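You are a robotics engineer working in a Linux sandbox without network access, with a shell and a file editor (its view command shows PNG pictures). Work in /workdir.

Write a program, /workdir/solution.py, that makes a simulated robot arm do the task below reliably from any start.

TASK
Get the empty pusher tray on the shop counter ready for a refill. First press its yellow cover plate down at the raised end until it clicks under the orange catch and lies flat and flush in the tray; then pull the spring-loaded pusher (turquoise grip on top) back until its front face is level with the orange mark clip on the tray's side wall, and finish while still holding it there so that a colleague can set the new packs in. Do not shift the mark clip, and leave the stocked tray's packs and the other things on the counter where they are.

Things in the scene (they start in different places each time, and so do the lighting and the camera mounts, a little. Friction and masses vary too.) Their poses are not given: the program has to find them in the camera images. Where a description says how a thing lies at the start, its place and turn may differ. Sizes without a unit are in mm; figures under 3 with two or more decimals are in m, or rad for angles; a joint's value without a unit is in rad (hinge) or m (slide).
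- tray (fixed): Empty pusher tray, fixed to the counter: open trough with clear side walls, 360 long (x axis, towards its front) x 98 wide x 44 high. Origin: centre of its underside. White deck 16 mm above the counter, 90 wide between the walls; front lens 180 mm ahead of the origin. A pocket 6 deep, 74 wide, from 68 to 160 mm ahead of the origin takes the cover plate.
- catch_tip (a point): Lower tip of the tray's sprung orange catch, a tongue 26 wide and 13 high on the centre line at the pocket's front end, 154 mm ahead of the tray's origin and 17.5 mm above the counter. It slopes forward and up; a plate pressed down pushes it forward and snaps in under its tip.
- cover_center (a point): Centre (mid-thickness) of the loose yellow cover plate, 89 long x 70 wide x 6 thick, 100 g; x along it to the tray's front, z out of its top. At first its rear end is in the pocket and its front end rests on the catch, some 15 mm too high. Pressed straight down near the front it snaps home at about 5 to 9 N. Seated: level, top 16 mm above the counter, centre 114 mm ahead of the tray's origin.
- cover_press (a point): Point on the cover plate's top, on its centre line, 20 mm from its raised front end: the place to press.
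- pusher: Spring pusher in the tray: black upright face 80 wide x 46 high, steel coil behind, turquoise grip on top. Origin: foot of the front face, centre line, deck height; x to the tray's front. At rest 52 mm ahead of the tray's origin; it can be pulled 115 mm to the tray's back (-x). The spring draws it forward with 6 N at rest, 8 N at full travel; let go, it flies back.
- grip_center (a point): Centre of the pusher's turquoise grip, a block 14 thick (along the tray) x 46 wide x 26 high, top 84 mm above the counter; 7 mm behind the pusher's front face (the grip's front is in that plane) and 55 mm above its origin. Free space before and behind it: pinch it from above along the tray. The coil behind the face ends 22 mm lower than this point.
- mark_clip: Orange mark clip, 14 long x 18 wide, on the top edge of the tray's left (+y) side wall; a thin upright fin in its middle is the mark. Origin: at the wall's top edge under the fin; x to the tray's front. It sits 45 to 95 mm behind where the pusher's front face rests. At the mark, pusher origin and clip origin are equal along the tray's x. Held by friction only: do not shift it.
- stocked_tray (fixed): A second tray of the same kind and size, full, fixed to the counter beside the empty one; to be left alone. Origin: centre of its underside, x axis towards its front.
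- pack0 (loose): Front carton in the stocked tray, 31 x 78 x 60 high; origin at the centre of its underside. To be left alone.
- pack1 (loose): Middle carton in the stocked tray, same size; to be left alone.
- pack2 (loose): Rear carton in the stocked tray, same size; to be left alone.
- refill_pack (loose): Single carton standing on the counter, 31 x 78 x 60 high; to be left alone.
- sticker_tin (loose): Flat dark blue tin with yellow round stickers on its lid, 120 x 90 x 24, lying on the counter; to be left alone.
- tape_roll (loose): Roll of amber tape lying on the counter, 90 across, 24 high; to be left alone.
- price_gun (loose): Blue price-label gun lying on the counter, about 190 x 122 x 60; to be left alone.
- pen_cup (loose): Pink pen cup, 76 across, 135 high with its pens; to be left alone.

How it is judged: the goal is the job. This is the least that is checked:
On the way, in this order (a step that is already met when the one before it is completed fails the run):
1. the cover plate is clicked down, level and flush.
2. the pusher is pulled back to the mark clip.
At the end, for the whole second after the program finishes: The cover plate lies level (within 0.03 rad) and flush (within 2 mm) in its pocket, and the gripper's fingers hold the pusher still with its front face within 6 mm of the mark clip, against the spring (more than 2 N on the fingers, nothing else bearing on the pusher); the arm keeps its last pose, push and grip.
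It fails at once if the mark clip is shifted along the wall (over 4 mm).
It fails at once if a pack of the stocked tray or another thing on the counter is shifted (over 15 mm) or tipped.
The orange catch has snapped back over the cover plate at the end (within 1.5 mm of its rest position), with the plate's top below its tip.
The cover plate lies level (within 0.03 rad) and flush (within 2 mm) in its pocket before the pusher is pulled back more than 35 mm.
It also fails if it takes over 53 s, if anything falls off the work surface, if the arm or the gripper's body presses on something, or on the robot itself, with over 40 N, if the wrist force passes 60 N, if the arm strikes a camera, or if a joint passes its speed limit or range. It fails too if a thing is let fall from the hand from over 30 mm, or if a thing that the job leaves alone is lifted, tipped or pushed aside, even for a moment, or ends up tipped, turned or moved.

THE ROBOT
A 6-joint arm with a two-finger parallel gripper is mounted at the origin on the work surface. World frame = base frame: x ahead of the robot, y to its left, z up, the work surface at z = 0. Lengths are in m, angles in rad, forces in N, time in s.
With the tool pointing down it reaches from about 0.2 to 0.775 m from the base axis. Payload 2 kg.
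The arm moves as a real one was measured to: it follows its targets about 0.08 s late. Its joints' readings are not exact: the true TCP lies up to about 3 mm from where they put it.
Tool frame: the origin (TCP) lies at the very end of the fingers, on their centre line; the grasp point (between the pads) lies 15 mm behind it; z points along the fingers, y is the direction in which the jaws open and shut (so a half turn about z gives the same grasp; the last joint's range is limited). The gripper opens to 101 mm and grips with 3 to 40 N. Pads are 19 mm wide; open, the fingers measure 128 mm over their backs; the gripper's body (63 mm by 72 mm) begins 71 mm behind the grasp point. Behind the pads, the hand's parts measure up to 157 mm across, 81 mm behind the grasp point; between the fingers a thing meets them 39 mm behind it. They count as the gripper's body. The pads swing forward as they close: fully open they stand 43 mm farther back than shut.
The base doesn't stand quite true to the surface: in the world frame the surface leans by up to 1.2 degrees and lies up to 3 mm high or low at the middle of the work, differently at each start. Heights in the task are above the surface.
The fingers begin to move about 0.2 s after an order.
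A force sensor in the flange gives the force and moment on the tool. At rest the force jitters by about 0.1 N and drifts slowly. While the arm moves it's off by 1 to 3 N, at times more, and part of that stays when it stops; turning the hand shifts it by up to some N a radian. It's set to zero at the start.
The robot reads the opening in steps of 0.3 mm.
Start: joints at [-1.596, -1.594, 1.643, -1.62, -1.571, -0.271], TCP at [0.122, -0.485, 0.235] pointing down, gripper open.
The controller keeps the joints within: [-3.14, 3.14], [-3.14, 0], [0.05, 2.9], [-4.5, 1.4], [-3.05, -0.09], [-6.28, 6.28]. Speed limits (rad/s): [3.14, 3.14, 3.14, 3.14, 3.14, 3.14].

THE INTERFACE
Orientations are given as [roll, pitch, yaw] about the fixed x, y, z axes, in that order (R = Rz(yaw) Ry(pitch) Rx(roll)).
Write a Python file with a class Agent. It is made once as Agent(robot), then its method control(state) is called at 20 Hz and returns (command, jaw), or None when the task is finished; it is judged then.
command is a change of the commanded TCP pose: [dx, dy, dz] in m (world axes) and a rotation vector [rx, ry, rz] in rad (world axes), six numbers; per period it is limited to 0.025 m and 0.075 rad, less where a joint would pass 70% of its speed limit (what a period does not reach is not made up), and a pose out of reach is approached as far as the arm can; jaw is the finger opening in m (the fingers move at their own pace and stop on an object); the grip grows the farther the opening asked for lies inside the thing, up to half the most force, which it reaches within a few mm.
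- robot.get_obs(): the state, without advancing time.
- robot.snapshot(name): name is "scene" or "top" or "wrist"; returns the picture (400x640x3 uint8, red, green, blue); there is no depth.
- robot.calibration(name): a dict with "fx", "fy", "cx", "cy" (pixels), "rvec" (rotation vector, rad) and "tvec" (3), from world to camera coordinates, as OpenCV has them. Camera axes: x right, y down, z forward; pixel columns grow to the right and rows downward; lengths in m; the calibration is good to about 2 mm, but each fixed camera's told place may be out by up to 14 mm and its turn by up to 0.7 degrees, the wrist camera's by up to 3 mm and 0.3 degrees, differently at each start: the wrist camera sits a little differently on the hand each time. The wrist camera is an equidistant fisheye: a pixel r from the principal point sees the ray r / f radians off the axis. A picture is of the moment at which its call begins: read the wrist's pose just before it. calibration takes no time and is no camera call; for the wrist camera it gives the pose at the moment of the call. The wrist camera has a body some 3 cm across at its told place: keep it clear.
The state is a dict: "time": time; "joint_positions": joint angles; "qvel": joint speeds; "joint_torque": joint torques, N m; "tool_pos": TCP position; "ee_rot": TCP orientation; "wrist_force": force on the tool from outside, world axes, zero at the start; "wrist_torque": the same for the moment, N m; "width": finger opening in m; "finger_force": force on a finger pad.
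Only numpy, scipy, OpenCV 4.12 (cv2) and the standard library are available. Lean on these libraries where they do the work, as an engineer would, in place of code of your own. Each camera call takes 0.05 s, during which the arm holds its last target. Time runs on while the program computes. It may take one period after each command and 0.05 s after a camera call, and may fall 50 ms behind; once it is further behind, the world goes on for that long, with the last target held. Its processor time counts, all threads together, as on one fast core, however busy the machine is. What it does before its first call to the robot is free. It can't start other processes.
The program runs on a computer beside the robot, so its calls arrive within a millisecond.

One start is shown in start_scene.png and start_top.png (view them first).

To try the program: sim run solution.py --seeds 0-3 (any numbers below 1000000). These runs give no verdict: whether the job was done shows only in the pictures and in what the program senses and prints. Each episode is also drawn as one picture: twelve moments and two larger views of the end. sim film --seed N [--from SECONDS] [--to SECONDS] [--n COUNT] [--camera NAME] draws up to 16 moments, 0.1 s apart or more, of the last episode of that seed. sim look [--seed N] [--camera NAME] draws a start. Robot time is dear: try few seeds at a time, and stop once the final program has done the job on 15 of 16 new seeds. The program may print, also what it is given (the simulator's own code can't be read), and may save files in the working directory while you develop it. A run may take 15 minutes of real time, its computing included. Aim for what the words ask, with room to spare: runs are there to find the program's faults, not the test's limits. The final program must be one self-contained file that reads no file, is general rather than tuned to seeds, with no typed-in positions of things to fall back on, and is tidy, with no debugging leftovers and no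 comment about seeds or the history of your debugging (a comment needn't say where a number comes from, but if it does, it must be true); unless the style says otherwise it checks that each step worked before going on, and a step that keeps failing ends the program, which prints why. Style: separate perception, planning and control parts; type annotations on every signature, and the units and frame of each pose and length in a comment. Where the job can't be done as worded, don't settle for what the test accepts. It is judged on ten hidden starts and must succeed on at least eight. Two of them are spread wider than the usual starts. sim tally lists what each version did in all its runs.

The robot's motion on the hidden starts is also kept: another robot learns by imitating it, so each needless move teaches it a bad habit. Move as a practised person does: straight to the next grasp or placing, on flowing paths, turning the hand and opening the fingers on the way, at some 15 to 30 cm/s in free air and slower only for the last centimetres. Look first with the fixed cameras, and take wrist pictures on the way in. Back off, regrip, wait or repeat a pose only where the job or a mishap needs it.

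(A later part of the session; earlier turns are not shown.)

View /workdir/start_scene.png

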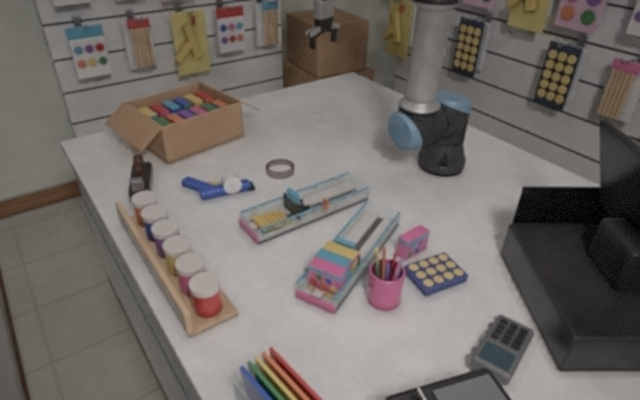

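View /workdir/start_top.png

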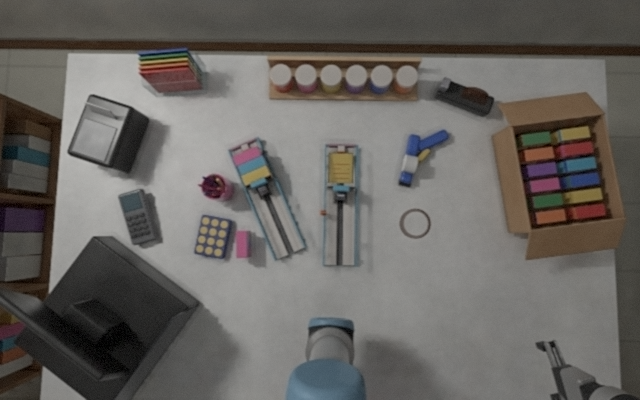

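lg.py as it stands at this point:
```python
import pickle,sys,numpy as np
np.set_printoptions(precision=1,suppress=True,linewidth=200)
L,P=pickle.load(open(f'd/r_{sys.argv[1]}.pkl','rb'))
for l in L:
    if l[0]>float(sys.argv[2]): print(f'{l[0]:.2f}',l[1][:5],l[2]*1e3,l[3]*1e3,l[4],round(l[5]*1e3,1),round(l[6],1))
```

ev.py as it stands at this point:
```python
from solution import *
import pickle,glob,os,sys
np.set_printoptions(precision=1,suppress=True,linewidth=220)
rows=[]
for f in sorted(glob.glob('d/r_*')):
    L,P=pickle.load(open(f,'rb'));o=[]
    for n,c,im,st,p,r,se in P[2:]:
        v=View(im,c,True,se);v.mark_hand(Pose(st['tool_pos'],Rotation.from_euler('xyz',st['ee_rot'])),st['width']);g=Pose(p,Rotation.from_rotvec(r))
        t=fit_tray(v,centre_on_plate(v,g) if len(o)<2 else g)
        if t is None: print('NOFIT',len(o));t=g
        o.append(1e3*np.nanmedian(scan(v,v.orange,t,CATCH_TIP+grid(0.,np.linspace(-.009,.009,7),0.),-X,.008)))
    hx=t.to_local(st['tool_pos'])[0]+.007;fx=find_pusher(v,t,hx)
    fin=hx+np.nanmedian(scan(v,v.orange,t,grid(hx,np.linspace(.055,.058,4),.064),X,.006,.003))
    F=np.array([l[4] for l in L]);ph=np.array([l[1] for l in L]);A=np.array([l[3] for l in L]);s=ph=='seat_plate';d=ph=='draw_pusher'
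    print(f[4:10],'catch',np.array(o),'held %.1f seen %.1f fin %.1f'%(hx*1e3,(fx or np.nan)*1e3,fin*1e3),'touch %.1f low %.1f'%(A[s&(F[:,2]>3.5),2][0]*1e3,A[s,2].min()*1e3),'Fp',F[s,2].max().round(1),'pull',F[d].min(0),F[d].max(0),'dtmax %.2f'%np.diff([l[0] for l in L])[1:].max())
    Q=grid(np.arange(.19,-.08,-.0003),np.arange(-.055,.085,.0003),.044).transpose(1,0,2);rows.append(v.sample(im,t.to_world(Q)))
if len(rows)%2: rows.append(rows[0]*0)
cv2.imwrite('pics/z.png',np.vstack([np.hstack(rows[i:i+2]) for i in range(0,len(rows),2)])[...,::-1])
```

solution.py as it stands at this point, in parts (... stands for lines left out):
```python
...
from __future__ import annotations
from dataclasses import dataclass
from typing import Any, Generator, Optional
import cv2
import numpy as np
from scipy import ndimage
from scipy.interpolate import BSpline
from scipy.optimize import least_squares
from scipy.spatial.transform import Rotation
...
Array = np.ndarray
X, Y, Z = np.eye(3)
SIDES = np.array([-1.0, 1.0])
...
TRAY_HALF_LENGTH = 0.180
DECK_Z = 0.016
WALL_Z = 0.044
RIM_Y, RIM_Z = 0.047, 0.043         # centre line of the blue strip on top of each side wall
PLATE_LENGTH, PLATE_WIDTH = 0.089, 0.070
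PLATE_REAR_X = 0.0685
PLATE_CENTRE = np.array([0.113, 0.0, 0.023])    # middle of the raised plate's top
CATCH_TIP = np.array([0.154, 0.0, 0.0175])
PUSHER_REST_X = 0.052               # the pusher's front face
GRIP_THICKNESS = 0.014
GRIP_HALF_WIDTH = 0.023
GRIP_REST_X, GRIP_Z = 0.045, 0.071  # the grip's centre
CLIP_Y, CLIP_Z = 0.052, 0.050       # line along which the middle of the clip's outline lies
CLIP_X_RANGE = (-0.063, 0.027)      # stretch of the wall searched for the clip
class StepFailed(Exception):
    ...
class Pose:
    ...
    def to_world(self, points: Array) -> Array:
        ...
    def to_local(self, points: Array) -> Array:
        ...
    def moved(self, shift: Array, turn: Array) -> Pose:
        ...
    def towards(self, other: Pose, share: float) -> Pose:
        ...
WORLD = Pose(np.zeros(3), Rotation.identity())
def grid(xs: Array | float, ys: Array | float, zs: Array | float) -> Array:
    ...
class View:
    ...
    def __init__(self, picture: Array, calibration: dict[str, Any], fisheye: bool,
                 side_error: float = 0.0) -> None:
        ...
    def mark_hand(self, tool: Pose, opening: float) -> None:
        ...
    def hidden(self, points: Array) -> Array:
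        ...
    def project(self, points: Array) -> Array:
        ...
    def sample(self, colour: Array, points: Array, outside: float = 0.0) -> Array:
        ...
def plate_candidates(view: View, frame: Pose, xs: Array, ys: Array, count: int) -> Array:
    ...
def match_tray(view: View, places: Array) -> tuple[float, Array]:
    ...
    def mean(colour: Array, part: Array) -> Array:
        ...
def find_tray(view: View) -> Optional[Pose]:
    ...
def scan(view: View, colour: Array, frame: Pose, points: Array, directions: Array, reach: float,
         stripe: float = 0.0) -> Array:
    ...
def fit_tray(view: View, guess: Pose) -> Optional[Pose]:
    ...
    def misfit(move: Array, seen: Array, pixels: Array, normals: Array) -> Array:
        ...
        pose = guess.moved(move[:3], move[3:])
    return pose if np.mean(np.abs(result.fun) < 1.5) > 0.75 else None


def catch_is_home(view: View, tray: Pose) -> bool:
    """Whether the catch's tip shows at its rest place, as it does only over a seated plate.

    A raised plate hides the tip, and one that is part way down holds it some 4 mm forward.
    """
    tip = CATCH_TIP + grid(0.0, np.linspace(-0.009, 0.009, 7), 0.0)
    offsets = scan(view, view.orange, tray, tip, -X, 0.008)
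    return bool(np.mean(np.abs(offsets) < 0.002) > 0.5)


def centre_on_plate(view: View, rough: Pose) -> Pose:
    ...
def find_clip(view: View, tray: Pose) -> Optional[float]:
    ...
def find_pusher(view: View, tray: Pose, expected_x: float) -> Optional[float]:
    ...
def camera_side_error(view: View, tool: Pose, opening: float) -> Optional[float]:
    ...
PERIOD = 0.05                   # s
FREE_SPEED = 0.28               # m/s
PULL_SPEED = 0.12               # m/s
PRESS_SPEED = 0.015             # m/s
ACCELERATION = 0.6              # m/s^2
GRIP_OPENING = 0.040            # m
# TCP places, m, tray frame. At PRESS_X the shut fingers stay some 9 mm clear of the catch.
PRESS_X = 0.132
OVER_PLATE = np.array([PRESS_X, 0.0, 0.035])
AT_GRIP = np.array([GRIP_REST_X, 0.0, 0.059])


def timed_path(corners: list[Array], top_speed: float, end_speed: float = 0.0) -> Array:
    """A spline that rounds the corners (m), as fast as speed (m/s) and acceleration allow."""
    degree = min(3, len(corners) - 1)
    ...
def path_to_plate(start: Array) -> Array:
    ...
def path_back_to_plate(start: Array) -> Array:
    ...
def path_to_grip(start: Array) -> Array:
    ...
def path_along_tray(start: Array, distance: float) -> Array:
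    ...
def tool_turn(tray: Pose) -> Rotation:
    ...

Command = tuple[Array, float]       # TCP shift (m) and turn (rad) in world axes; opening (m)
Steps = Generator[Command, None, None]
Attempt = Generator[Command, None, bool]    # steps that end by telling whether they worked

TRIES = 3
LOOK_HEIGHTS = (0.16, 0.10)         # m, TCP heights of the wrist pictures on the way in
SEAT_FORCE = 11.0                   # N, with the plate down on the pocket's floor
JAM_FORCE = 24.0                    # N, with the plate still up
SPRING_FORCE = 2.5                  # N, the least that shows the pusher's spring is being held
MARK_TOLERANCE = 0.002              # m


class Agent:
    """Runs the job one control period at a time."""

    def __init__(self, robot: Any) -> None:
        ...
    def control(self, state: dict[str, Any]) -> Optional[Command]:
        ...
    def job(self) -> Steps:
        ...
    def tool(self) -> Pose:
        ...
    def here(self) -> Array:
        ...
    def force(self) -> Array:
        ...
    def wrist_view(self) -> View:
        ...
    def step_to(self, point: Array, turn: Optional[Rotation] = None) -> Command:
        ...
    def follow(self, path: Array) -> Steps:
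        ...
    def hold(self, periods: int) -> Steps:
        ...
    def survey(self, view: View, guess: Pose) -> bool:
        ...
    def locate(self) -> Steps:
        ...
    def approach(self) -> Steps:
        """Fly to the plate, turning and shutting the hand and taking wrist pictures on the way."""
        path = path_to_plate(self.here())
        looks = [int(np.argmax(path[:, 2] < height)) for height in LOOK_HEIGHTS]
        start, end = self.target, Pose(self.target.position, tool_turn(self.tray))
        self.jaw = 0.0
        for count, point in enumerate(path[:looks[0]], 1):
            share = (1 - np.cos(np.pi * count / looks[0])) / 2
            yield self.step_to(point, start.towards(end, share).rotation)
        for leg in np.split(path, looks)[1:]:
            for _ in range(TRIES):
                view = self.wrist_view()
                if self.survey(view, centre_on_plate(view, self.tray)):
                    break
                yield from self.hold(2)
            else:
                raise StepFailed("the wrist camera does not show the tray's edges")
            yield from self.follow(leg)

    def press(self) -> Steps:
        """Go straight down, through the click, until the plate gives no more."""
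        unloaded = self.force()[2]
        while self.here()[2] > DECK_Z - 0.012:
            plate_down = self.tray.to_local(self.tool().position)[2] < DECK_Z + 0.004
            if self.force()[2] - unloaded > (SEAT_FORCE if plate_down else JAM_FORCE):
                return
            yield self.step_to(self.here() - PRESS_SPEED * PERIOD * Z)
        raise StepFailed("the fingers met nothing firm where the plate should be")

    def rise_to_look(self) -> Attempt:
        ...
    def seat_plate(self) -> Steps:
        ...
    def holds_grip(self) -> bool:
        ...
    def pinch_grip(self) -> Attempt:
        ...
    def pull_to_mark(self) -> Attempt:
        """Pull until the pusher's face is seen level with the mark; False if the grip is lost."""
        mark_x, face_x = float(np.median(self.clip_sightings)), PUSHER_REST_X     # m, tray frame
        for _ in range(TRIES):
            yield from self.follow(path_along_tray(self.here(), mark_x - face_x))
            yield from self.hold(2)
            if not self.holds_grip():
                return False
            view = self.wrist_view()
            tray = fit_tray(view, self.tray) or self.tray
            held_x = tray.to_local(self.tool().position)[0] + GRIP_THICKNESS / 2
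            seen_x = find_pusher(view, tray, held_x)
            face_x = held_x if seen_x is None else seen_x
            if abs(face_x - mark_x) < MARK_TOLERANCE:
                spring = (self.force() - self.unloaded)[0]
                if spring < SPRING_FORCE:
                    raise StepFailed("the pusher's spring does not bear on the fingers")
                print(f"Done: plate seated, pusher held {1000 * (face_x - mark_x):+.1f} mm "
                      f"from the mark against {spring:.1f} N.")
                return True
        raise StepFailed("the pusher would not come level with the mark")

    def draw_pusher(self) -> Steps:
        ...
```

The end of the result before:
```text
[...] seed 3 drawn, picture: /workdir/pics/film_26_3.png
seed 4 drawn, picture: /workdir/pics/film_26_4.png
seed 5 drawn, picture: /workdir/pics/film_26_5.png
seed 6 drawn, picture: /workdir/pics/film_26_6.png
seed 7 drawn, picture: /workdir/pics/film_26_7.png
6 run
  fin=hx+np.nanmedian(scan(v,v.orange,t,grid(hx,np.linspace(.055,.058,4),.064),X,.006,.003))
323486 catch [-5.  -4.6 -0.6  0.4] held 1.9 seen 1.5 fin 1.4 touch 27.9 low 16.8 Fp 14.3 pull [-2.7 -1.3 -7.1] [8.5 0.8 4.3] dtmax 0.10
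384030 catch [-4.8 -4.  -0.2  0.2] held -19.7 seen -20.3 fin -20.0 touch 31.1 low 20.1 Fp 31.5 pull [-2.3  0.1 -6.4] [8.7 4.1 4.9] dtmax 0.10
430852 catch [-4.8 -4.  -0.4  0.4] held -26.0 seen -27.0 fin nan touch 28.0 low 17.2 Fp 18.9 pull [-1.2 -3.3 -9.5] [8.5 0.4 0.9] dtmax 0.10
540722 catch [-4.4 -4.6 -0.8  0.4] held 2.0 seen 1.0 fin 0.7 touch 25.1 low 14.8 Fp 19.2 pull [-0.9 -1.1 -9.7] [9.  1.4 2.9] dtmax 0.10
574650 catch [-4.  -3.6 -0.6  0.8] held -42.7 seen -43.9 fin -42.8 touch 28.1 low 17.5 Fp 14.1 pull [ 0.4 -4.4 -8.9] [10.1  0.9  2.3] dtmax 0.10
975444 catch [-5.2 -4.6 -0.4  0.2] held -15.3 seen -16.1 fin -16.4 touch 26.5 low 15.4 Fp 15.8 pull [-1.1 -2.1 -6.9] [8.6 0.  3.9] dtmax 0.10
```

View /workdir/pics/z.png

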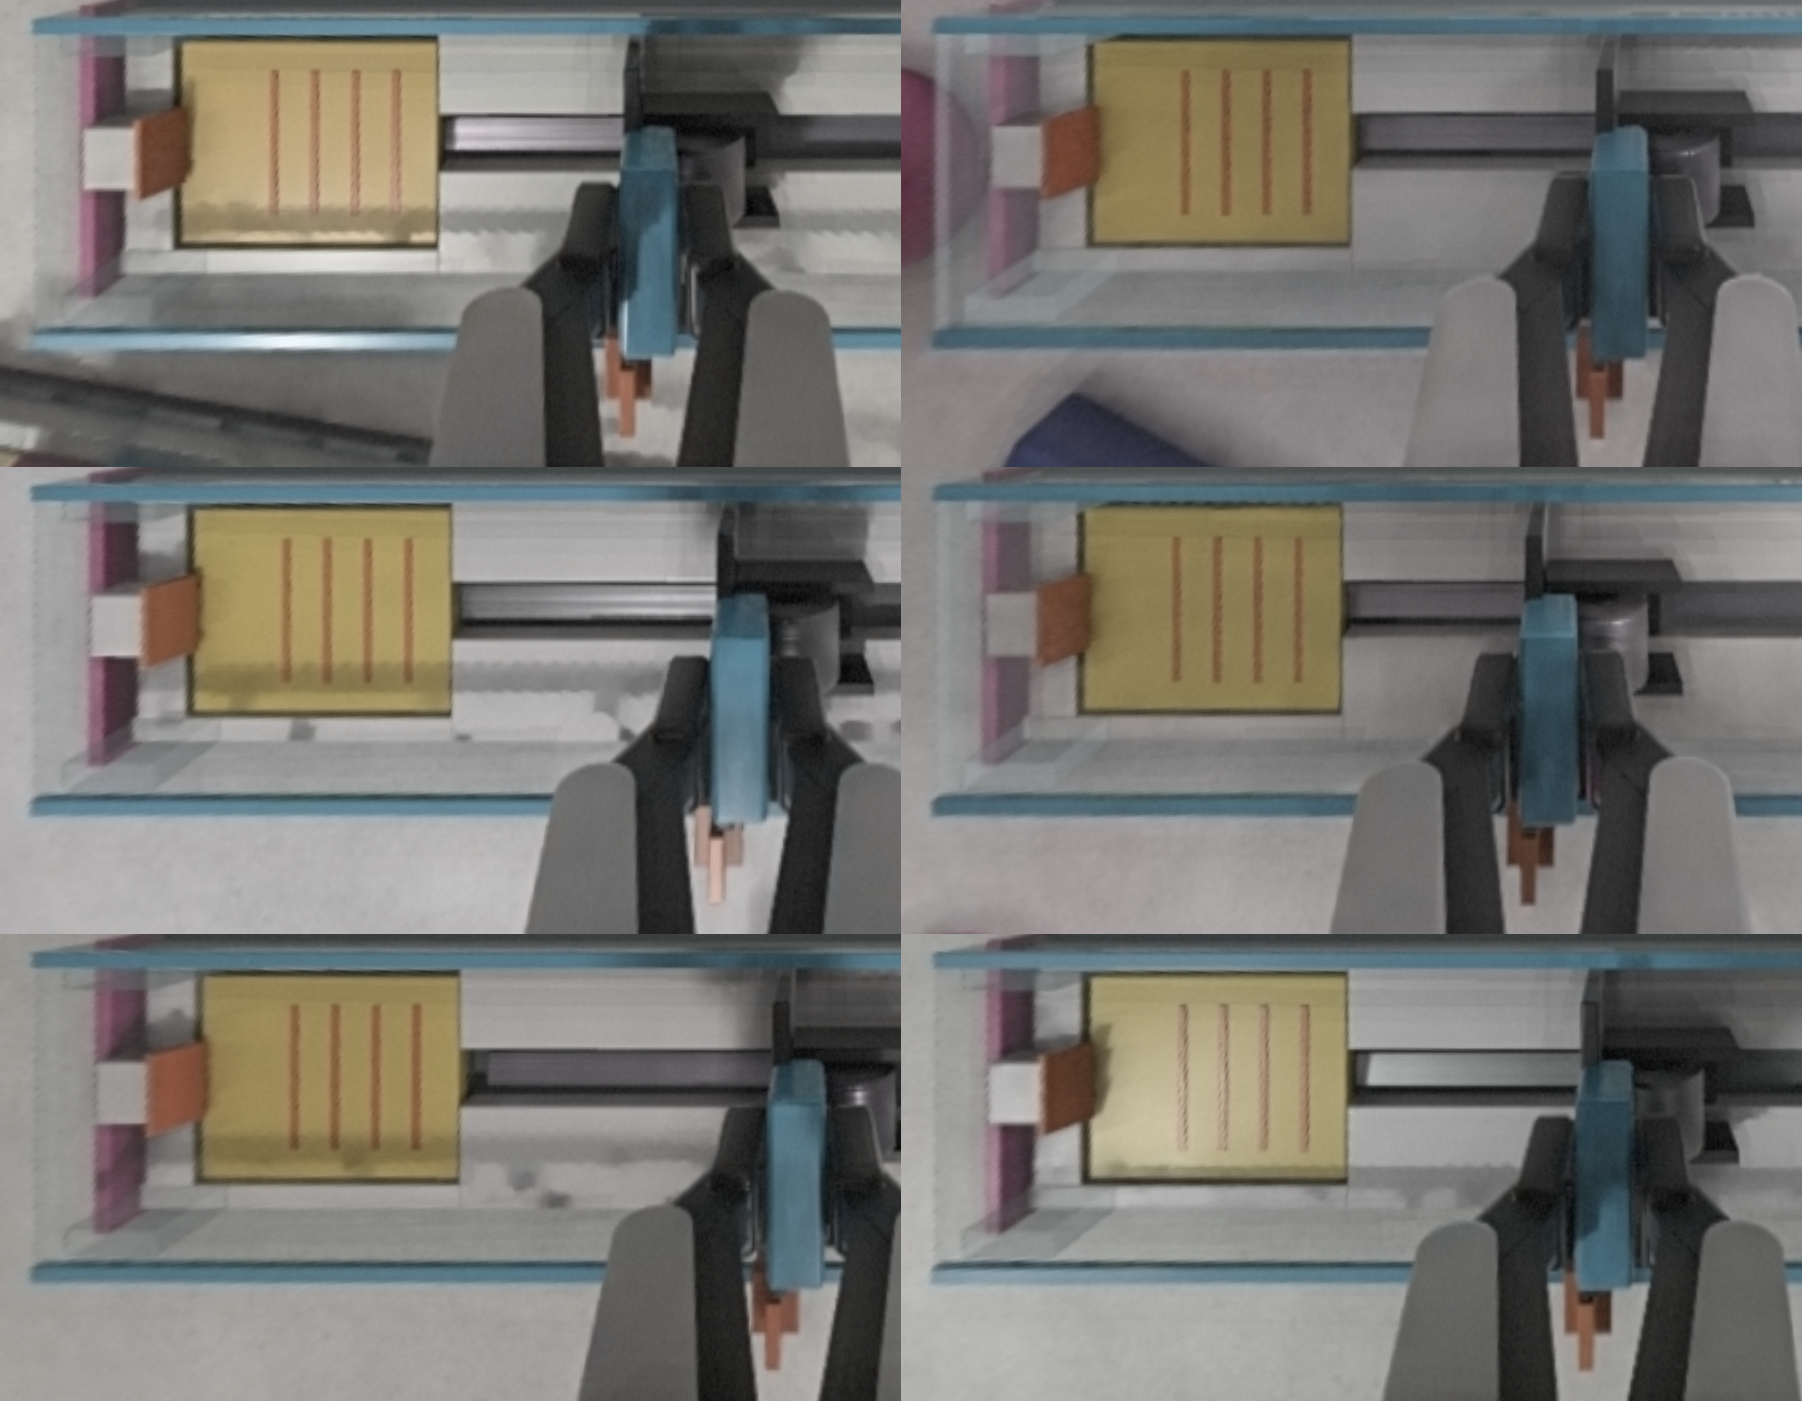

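```bash
cd /workdir; python3 - <<'E'
s=open('solution.py').read()
def rep(a,b):
    global s
    assert a in s,a
    s=s.replace(a,b)
rep('''        while self.here()[2] > DECK_Z - 0.012:
            plate_down = self.tray.to_local(self.tool().position)[2] < DECK_Z + 0.004
            if self.force()[2] - unloaded > (SEAT_FORCE if plate_down else JAM_FORCE):
                return
''','''        touch_z = -np.inf       # TCP height at the first touch, m, world frame
        while self.here()[2] > DECK_Z - 0.012:
            load, z = self.force()[2] - unloaded, self.state["tool_pos"][2]
            if load > TOUCH_FORCE:
                touch_z = max(touch_z, z)
            if load > (SEAT_FORCE if touch_z - z > CLICK_TRAVEL else JAM_FORCE):
                return
''')
rep("SEAT_FORCE = 11.0 ","CLICK_TRAVEL = 0.007                # m below the first touch, by which the catch has given way\nTOUCH_FORCE = 3.0                   # N\nSEAT_FORCE = 10.0 ")
rep("JAM_FORCE = 24.0","JAM_FORCE = 18.0")
rep("[PRESS_X, 0.0, 0.035]","[PRESS_X, 0.0, 0.036]")
rep("            yield from self.hold(2)\n            if not self.holds","            yield from self.hold(4)     # the arm trails its target\n            if not self.holds")
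rep("holds it some 4 mm forward","holds it forward")
rep("MARK_TOLERANCE = 0.002 ","MARK_TOLERANCE = 0.0025")
open('solution.py','w').write(s)
E
cat solution.py devtail.py - > fault.py <<'E'
_B2=Agent
class Agent(_B2):
    n=0;m=0
    def press(s):
        s.n+=1
        for c in super().press():
            yield c
            if s.n==1 and s.force()[2]>3: return
    def pinch_grip(s):
        s.m+=1
        ok=yield from super().pinch_grip()
        return ok and s.m>1
    def job(s):
        yield from super().job()
        print('presses',s.n,'pinches',s.m)
        for k in range(5):
            print(s.tray.to_local(s.state['tool_pos']).round(5),s.force().round(1),s.state['width']);yield from s.hold(5)
E
sim run fault.py --seeds 4; rm d/r_*; for i in $(seq 500 559); do sim look --seed $i --camera top; done | tail -2
```

```text
seed 4: ran (11.5 s)
  peaks (forces smoothed over 0.04 s; joint_speed as a share of its limit): {'wrist_N': 21.59, 'joint_speed': 0.32}
  printed:
    Stopped: the catch did not snap over the cover plate.
    log 384030 [-0.0203 -0.0209 -0.0207 -0.0204 -0.0202]
seed 4 drawn, picture: /workdir/pics/film_27_4.png
1 run
picture: /workdir/pics/look_59.png
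picture: /workdir/pics/look_60.png
```

```bash
cd /workdir; sim run fault.py --seeds 4; python3 lg.py 384030 4 | awk '{print}' | cut -c1-110 | head -130; python3 ev.py 2>&1 | tail -1
```

View /workdir/pics/z.png

```text
seed 4: ran (11.5 s)
  peaks (forces smoothed over 0.04 s; joint_speed as a share of its limit): {'wrist_N': 21.59, 'joint_speed': 0.32}
  printed:
    Stopped: the catch did not snap over the cover plate.
    log 384030 [-0.0203 -0.0209 -0.0207 -0.0204 -0.0202]
seed 4 drawn, picture: /workdir/pics/film_28_4.png
1 run
4.05 job [131.9  -0.   39. ] [131.8  -0.1  47.2] [-0.4  1.4 -0.7] -0.0 0.0
4.10 job [132.   -0.   37.2] [131.8  -0.1  43.4] [-0.4  1.  -0.5] -0.0 0.0
4.15 job [132.  -0.  36.] [131.8  -0.1  40.4] [-0.8  0.6 -0. ] -0.0 0.0
4.20 job [132.   -0.   35.3] [131.9  -0.   38.2] [ 0.1  1.1 -0.1] -0.0 0.0
4.25 job [132.   -0.   34.5] [131.9  -0.1  36.7] [ 0.   1.2 -0.2] -0.0 0.0
4.30 job [132.   -0.   33.8] [131.9  -0.   35.6] [-0.1  0.9 -0.4] -0.0 0.0
4.35 job [132.  -0.  33.] [131.9  -0.   34.8] [-0.3  1.   0.2] -0.0 0.0
4.40 job [132.   -0.   32.3] [132.   -0.   34.1] [-0.4  1.3  0.6] -0.0 0.0
4.45 job [132.   -0.   31.5] [132.   -0.   33.4] [-0.4  1.3  0.4] -0.0 0.0
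4.50 job [132.   -0.   30.8] [132.   -0.   32.6] [-0.1  1.4  0.1] -0.0 0.0
4.55 job [132.  -0.  30.] [132.   -0.   31.9] [-0.3  1.7  0.1] -0.0 0.0
4.60 job [132.  -0.  31.] [132.    0.   31.2] [-0.9  1.3  3.6] -0.0 1.8
4.65 job [132.  -0.  33.] [132.1   0.   30.8] [-1.2  1.3  5. ] -0.0 2.6
4.70 job [131.9  -0.   36.7] [132.   0.  31.] [-0.2  1.2  0.5] -0.0 0.3
4.75 job [131.8  -0.   42. ] [131.9  -0.   32.3] [ 0.1  1.2 -0.1] -0.0 0.0
4.80 job [131.6  -0.   48.7] [131.7  -0.1  35. ] [ 0.   0.6 -0.4] -0.0 0.0
4.85 job [131.   -0.   56.9] [131.6  -0.   39.4] [ 0.1  1.6 -0.2] -0.0 0.0
4.90 job [129.9  -0.   66.5] [131.4  -0.1  45.4] [ 0.7  1.7 -1.4] -0.0 0.0
4.95 job [127.7  -0.   77.5] [131.   -0.1  52.8] [-0.9  1.5 -1.2] 5.1 0.0
5.00 job [123.8  -0.   88. ] [130.1  -0.1  61.7] [ 0.2  2.1 -1. ] 11.4 0.0
5.05 job [118.9  -0.   95.6] [128.4  -0.1  71.9] [ 0.6  2.4 -1.2] 17.6 0.0
5.10 job [112.5  -0.  101.4] [125.6  -0.   82.3] [ 0.7  2.3 -0.1] 24.1 0.0
5.15 job [103.9  -0.  105.9] [121.4   0.   91.3] [0.4 2.8 0.8] 30.4 0.0
5.20 job [ 92.9  -0.  109. ] [115.6   0.   98.2] [ 1.   1.1 -0.1] 36.6 0.0
5.25 job [ 93.9   0.2 108.2] [108.4   0.3 102.4] [ 1.9  1.4 -0. ] 39.8 0.0
5.35 job [ 95.9   0.2 108.1] [ 95.    0.5 107.9] [-2.1  1.  -0. ] 40.0 0.0
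5.40 job [ 99.2   0.1 107.6] [ 94.2   0.5 108.5] [-1.1  1.8 -0.1] 40.0 0.0
5.45 job [103.8   0.1 106.3] [ 95.3   0.3 108.4] [-1.1  1.4 -0.5] 40.0 0.0
5.50 job [109.2   0.1 103.6] [ 97.9   0.3 108. ] [-1.   1.1  0.3] 40.0 0.0
5.55 job [115.1   0.1  99. ] [101.8   0.2 107. ] [-1.4  1.5  0.4] 40.0 0.0
5.60 job [120.5   0.   92.1] [106.8   0.2 104.9] [-0.8  2.   1. ] 40.0 0.0
5.65 job [124.5   0.   84.5] [112.4   0.2 101.2] [-0.5  1.5  1.1] 40.0 0.0
5.70 job [127.1   0.   77. ] [117.9   0.2  95.5] [0.6 0.9 2. ] 40.0 0.0
5.75 job [128.9   0.   70. ] [122.4   0.1  88.4] [0.4 1.6 0.9] 40.0 0.0
5.80 job [130.1   0.   63.6] [125.6   0.   80.8] [0.4 1.2 1.1] 40.0 0.0
5.85 job [130.9   0.   57.8] [127.8  -0.   73.6] [-0.7  0.9 -0.1] 40.0 0.0
5.90 job [131.4   0.   52.6] [129.4  -0.   66.9] [-0.8  0.9  0.2] 40.0 0.0
5.95 job [131.7   0.   48.2] [130.4  -0.   60.7] [-0.5  0.7 -0.4] 40.0 0.0
6.00 job [131.9   0.   44.4] [131.   -0.   55.2] [-0.3  0.9 -0.3] 40.0 0.0
6.05 job [131.9   0.   41.2] [131.4  -0.   50.4] [ 0.4  1.6 -0.4] 40.0 0.0
6.10 job [132.    0.   38.8] [131.7  -0.   46.4] [-0.5  1.6  0.1] 40.0 0.0
6.15 job [132.    0.   37.1] [131.8  -0.   42.9] [ 0.   1.3 -0.7] 40.0 0.0
6.20 job [132.   0.  36.] [131.9  -0.   40.1] [-0.   1.9  0.4] 40.0 0.0
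6.25 job [132.    0.   35.2] [131.9  -0.   38. ] [-0.5  1.3  0.6] 40.0 0.0
6.30 job [132.    0.   34.5] [131.9  -0.   36.6] [-0.6  0.9  0.6] 40.0 0.0
6.35 job [132.    0.   33.7] [131.9  -0.   35.6] [-0.7  0.4  0.5] 40.0 0.0
6.40 job [132.   0.  33.] [132.   -0.   34.8] [-0.2  0.5  0.9] 40.0 0.0
6.45 job [132.    0.   32.2] [132.   -0.   34.1] [-0.3  1.2  0.3] 40.0 0.0
6.50 job [132.    0.   31.5] [132.   -0.   33.4] [-0.4  1.4  0.4] 40.0 0.0
6.55 job [132.    0.   30.7] [132.   -0.   32.6] [-0.2  1.1  0.6] 40.0 0.0
6.60 job [132.   0.  30.] [132.   -0.   31.9] [-0.3  1.5  0.9] 40.0 0.0
6.65 job [132.    0.   29.2] [132.    0.   31.1] [-0.1  0.9  0.7] 40.0 0.0
6.70 job [132.    0.   28.5] [132.   -0.   30.4] [0.2 0.8 0.2] 40.0 0.0
6.75 job [132.    0.   27.7] [132.   -0.   29.6] [-0.   1.2  0.5] 40.0 0.0
6.80 job [132.   0.  27.] [132.   -0.   28.9] [-0.2  1.6  0.5] 40.0 0.0
6.85 job [132.    0.   26.2] [132.   -0.   28.1] [-0.1  1.5  0.4] 40.0 0.0
6.90 job [132.    0.   25.5] [132.1   0.   27.5] [-2.3  0.5  8.7] 40.0 4.2
6.95 job [132.    0.   24.7] [132.4   0.1  27.2] [-4.3 -0.7 15.6] 40.0 7.5
7.00 job [132.    0.   25.8] [132.8   0.1  27. ] [-4.5 -1.9 19.9] 40.0 9.9
7.05 job [132.    0.   27.6] [133.1   0.1  26.9] [-4.9 -1.8 23.1] 40.0 11.4
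7.10 job [132.    0.   31.2] [133.    0.1  27.2] [-3.6 -1.3 14.7] 40.0 7.2
7.15 job [131.9   0.   36.2] [132.4   0.   27.9] [-1.9  0.6  1.1] 40.0 0.8
7.20 job [131.7   0.   42.7] [131.8  -0.   29.9] [-0.3  1.  -1.2] 40.0 0.0
7.25 job [131.3   0.   50.6] [131.7  -0.   33.9] [-0.2  1.4 -1.4] 40.0 0.0
7.30 job [130.5   0.   59.9] [131.5  -0.1  39.6] [ 0.9  1.3 -0.6] 40.0 0.0
7.35 job [129.    0.   70.6] [131.2  -0.1  46.7] [ 0.2  1.2 -0.9] 40.0 0.0
7.40 job [126.1   0.   82.2] [130.6  -0.1  55.3] [-0.2  1.  -1.1] 40.0 0.0
7.45 job [121.9   0.   91.3] [129.4  -0.1  65.2] [-0.1  1.3 -1.3] 40.0 0.0
7.50 job [116.7   0.   98. ] [127.3  -0.1  76.1] [-0.3  0.9  0.6] 40.0 0.0
7.55 job [109.8   0.  103.1] [124.    0.   86.2] [0.6 1.4 1.9] 40.0 0.0
7.60 job [100.5   0.  107.1] [119.4   0.1  94.3] [0.9 1.8 1.5] 40.0 0.0
7.65 job [ 89.5   0.  109.6] [113.1   0.  100.3] [0.8 2.5 0.8] 40.0 0.0
7.70 job [ 90.4  -0.1 109.4] [105.2  -0.1 104.8] [1.9 1.9 0.9] 40.0 0.0
7.80 job [ 92.4  -0.1 109.2] [ 91.4   0.1 109.4] [-1.   1.4  0.1] 40.0 0.0
7.85 job [ 95.9  -0.1 108.6] [ 90.6   0.1 109.8] [-0.4  1.5  0.2] 40.0 0.0
7.90 job [100.6  -0.  107.2] [ 91.8   0.  109.6] [-0.5  2.1  0.1] 40.0 0.0
7.95 job [106.4  -0.  104.6] [ 94.5   0.  109. ] [-1.5  2.6  0.2] 40.0 0.0
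8.00 job [112.8  -0.  100.1] [ 98.6   0.1 108. ] [-1.6  2.5  0.5] 40.0 0.0
8.05 job [118.8  -0.   93.4] [103.8   0.1 105.9] [-0.7  1.   1.2] 40.0 0.0
8.10 job [123.3  -0.   85.7] [109.9   0.1 102.3] [-0.9  0.3  0.6] 40.0 0.0
8.15 job [126.4  -0.   78.2] [115.9   0.1  96.7] [0.1 0.2 1.6] 40.0 0.0
8.20 job [128.4  -0.   71. ] [121.    0.1  89.7] [0.6 0.7 0.2] 40.0 0.0
8.25 job [129.8  -0.   64.4] [124.7  -0.   82.1] [0.3 1.5 1.3] 40.0 0.0
8.30 job [130.7  -0.   58.4] [127.2  -0.1  74.6] [-0.1  2.2  0.9] 40.0 0.0
8.35 job [131.3  -0.   53.1] [129.   -0.1  67.7] [-0.2  1.9  0.1] 40.0 0.0
8.40 job [131.6  -0.   48.5] [130.1  -0.1  61.4] [-1.   1.5 -0.3] 40.0 0.0
8.45 job [131.8  -0.   44.6] [130.9  -0.1  55.8] [-1.2  1.1  0.1] 40.0 0.0
8.50 job [131.9  -0.   41.4] [131.3  -0.1  50.8] [-1.4  1.1 -0.2] 40.0 0.0
8.55 job [132.   -0.   38.9] [131.6  -0.   46.6] [-0.7  1.  -0.4] 40.0 0.0
8.60 job [132.   -0.   37.1] [131.8  -0.   43.1] [-0.6  0.7 -0.5] 40.0 0.0
8.65 job [132.  -0.  36.] [131.8  -0.   40.2] [-0.   0.9 -0. ] 40.0 0.0
8.70 job [132.   -0.   35.2] [131.9  -0.   38.1] [-0.2  1.3 -0. ] 40.0 0.0
8.75 job [132.   -0.   34.5] [131.9  -0.   36.6] [-0.5  1.2 -0.3] 40.0 0.0
8.80 job [132.   -0.   33.7] [131.9  -0.   35.6] [-0.1  1.3  0.5] 40.0 0.0
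8.85 job [132.  -0.  33.] [132.   -0.   34.8] [-0.6  1.   0.3] 40.0 0.0
8.90 job [132.   -0.   32.2] [132.   -0.   34.1] [-0.1  1.4  0.8] 40.0 0.0
8.95 job [132.   -0.   31.5] [132.   -0.   33.4] [-0.1  1.2  0.9] 40.0 0.0
9.00 job [132.   -0.   30.7] [132.   -0.   32.6] [-0.   1.1  0.2] 40.0 0.0
9.05 job [132.  -0.  30.] [132.   -0.   31.9] [-0.9  1.2  0.7] 40.0 0.0
9.10 job [132.   -0.   29.2] [132.   -0.   31.1] [-0.1  1.2  1. ] 40.0 0.0
9.15 job [132.   -0.   28.5] [132.   -0.   30.4] [-0.2  1.7  1.1] 40.0 0.0
9.20 job [132.   -0.   27.7] [132.   -0.   29.6] [-0.7  1.6  1.1] 40.0 0.0
9.25 job [132.  -0.  27.] [132.    0.   28.9] [-0.2  1.2  0.6] 40.0 0.0
9.30 job [132.   -0.   26.2] [132.   -0.   28.1] [-0.4  1.1  0.5] 40.0 0.0
9.35 job [132.   -0.   25.5] [132.1   0.   27.5] [-2.6  0.5  7.6] 40.0 3.5
9.40 job [132.   -0.   24.7] [132.3   0.1  27.1] [-5.1 -0.6 14.6] 40.0 7.1
9.45 job [132.   -0.   25.8] [132.7   0.1  26.9] [-4.8 -1.6 19.7] 40.0 9.4
9.50 job [132.   -0.   27.6] [133.1   0.1  26.8] [-4.8 -2.  22.3] 40.0 10.9
9.55 job [132.   -0.   31.2] [132.9   0.1  27.1] [-3.2 -0.8 14.2] 40.0 6.8
9.60 job [131.9  -0.   36.2] [132.3   0.   27.8] [-1.9  1.1  0.6] 40.0 0.5
9.65 job [131.7  -0.   42.7] [131.8  -0.   29.9] [ 0.2  1.  -0.6] 40.0 0.0
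9.70 job [131.3  -0.   50.6] [131.7  -0.   33.9] [-0.6  0.8 -0.8] 40.0 0.0
9.75 job [130.5  -0.   59.9] [131.5  -0.1  39.6] [-0.   1.4 -0.2] 40.0 0.0
9.80 job [129.   -0.   70.6] [131.2  -0.1  46.7] [ 0.7  0.1 -0.2] 40.0 0.0
9.85 job [126.1  -0.   82.2] [130.6  -0.1  55.3] [-0.4  0.2 -0.8] 40.0 0.0
9.90 job [121.9  -0.   91.3] [129.4  -0.1  65.2] [-1.6  0.6 -0.5] 40.0 0.0
9.95 job [116.7  -0.   98. ] [127.3  -0.   76.1] [ 0.1 -0.1  0. ] 40.0 0.0
10.00 job [109.8  -0.  103.1] [124.    0.   86.2] [-0.1  0.4  1.3] 40.0 0.0
10.05 job [100.5  -0.  107.1] [119.4   0.1  94.3] [-1.1  1.   0.2] 40.0 0.0
10.10 job [ 89.5  -0.  109.6] [113.2   0.  100.3] [ 0.4  1.6 -0.2] 40.0 0.0
10.15  [ 89.8   0.1 109.3] [105.3   0.1 104.6] [0.3 0.9 0.7] 40.0 0.0
IndexError: index 0 is out of bounds for axis 0 with size 0
```

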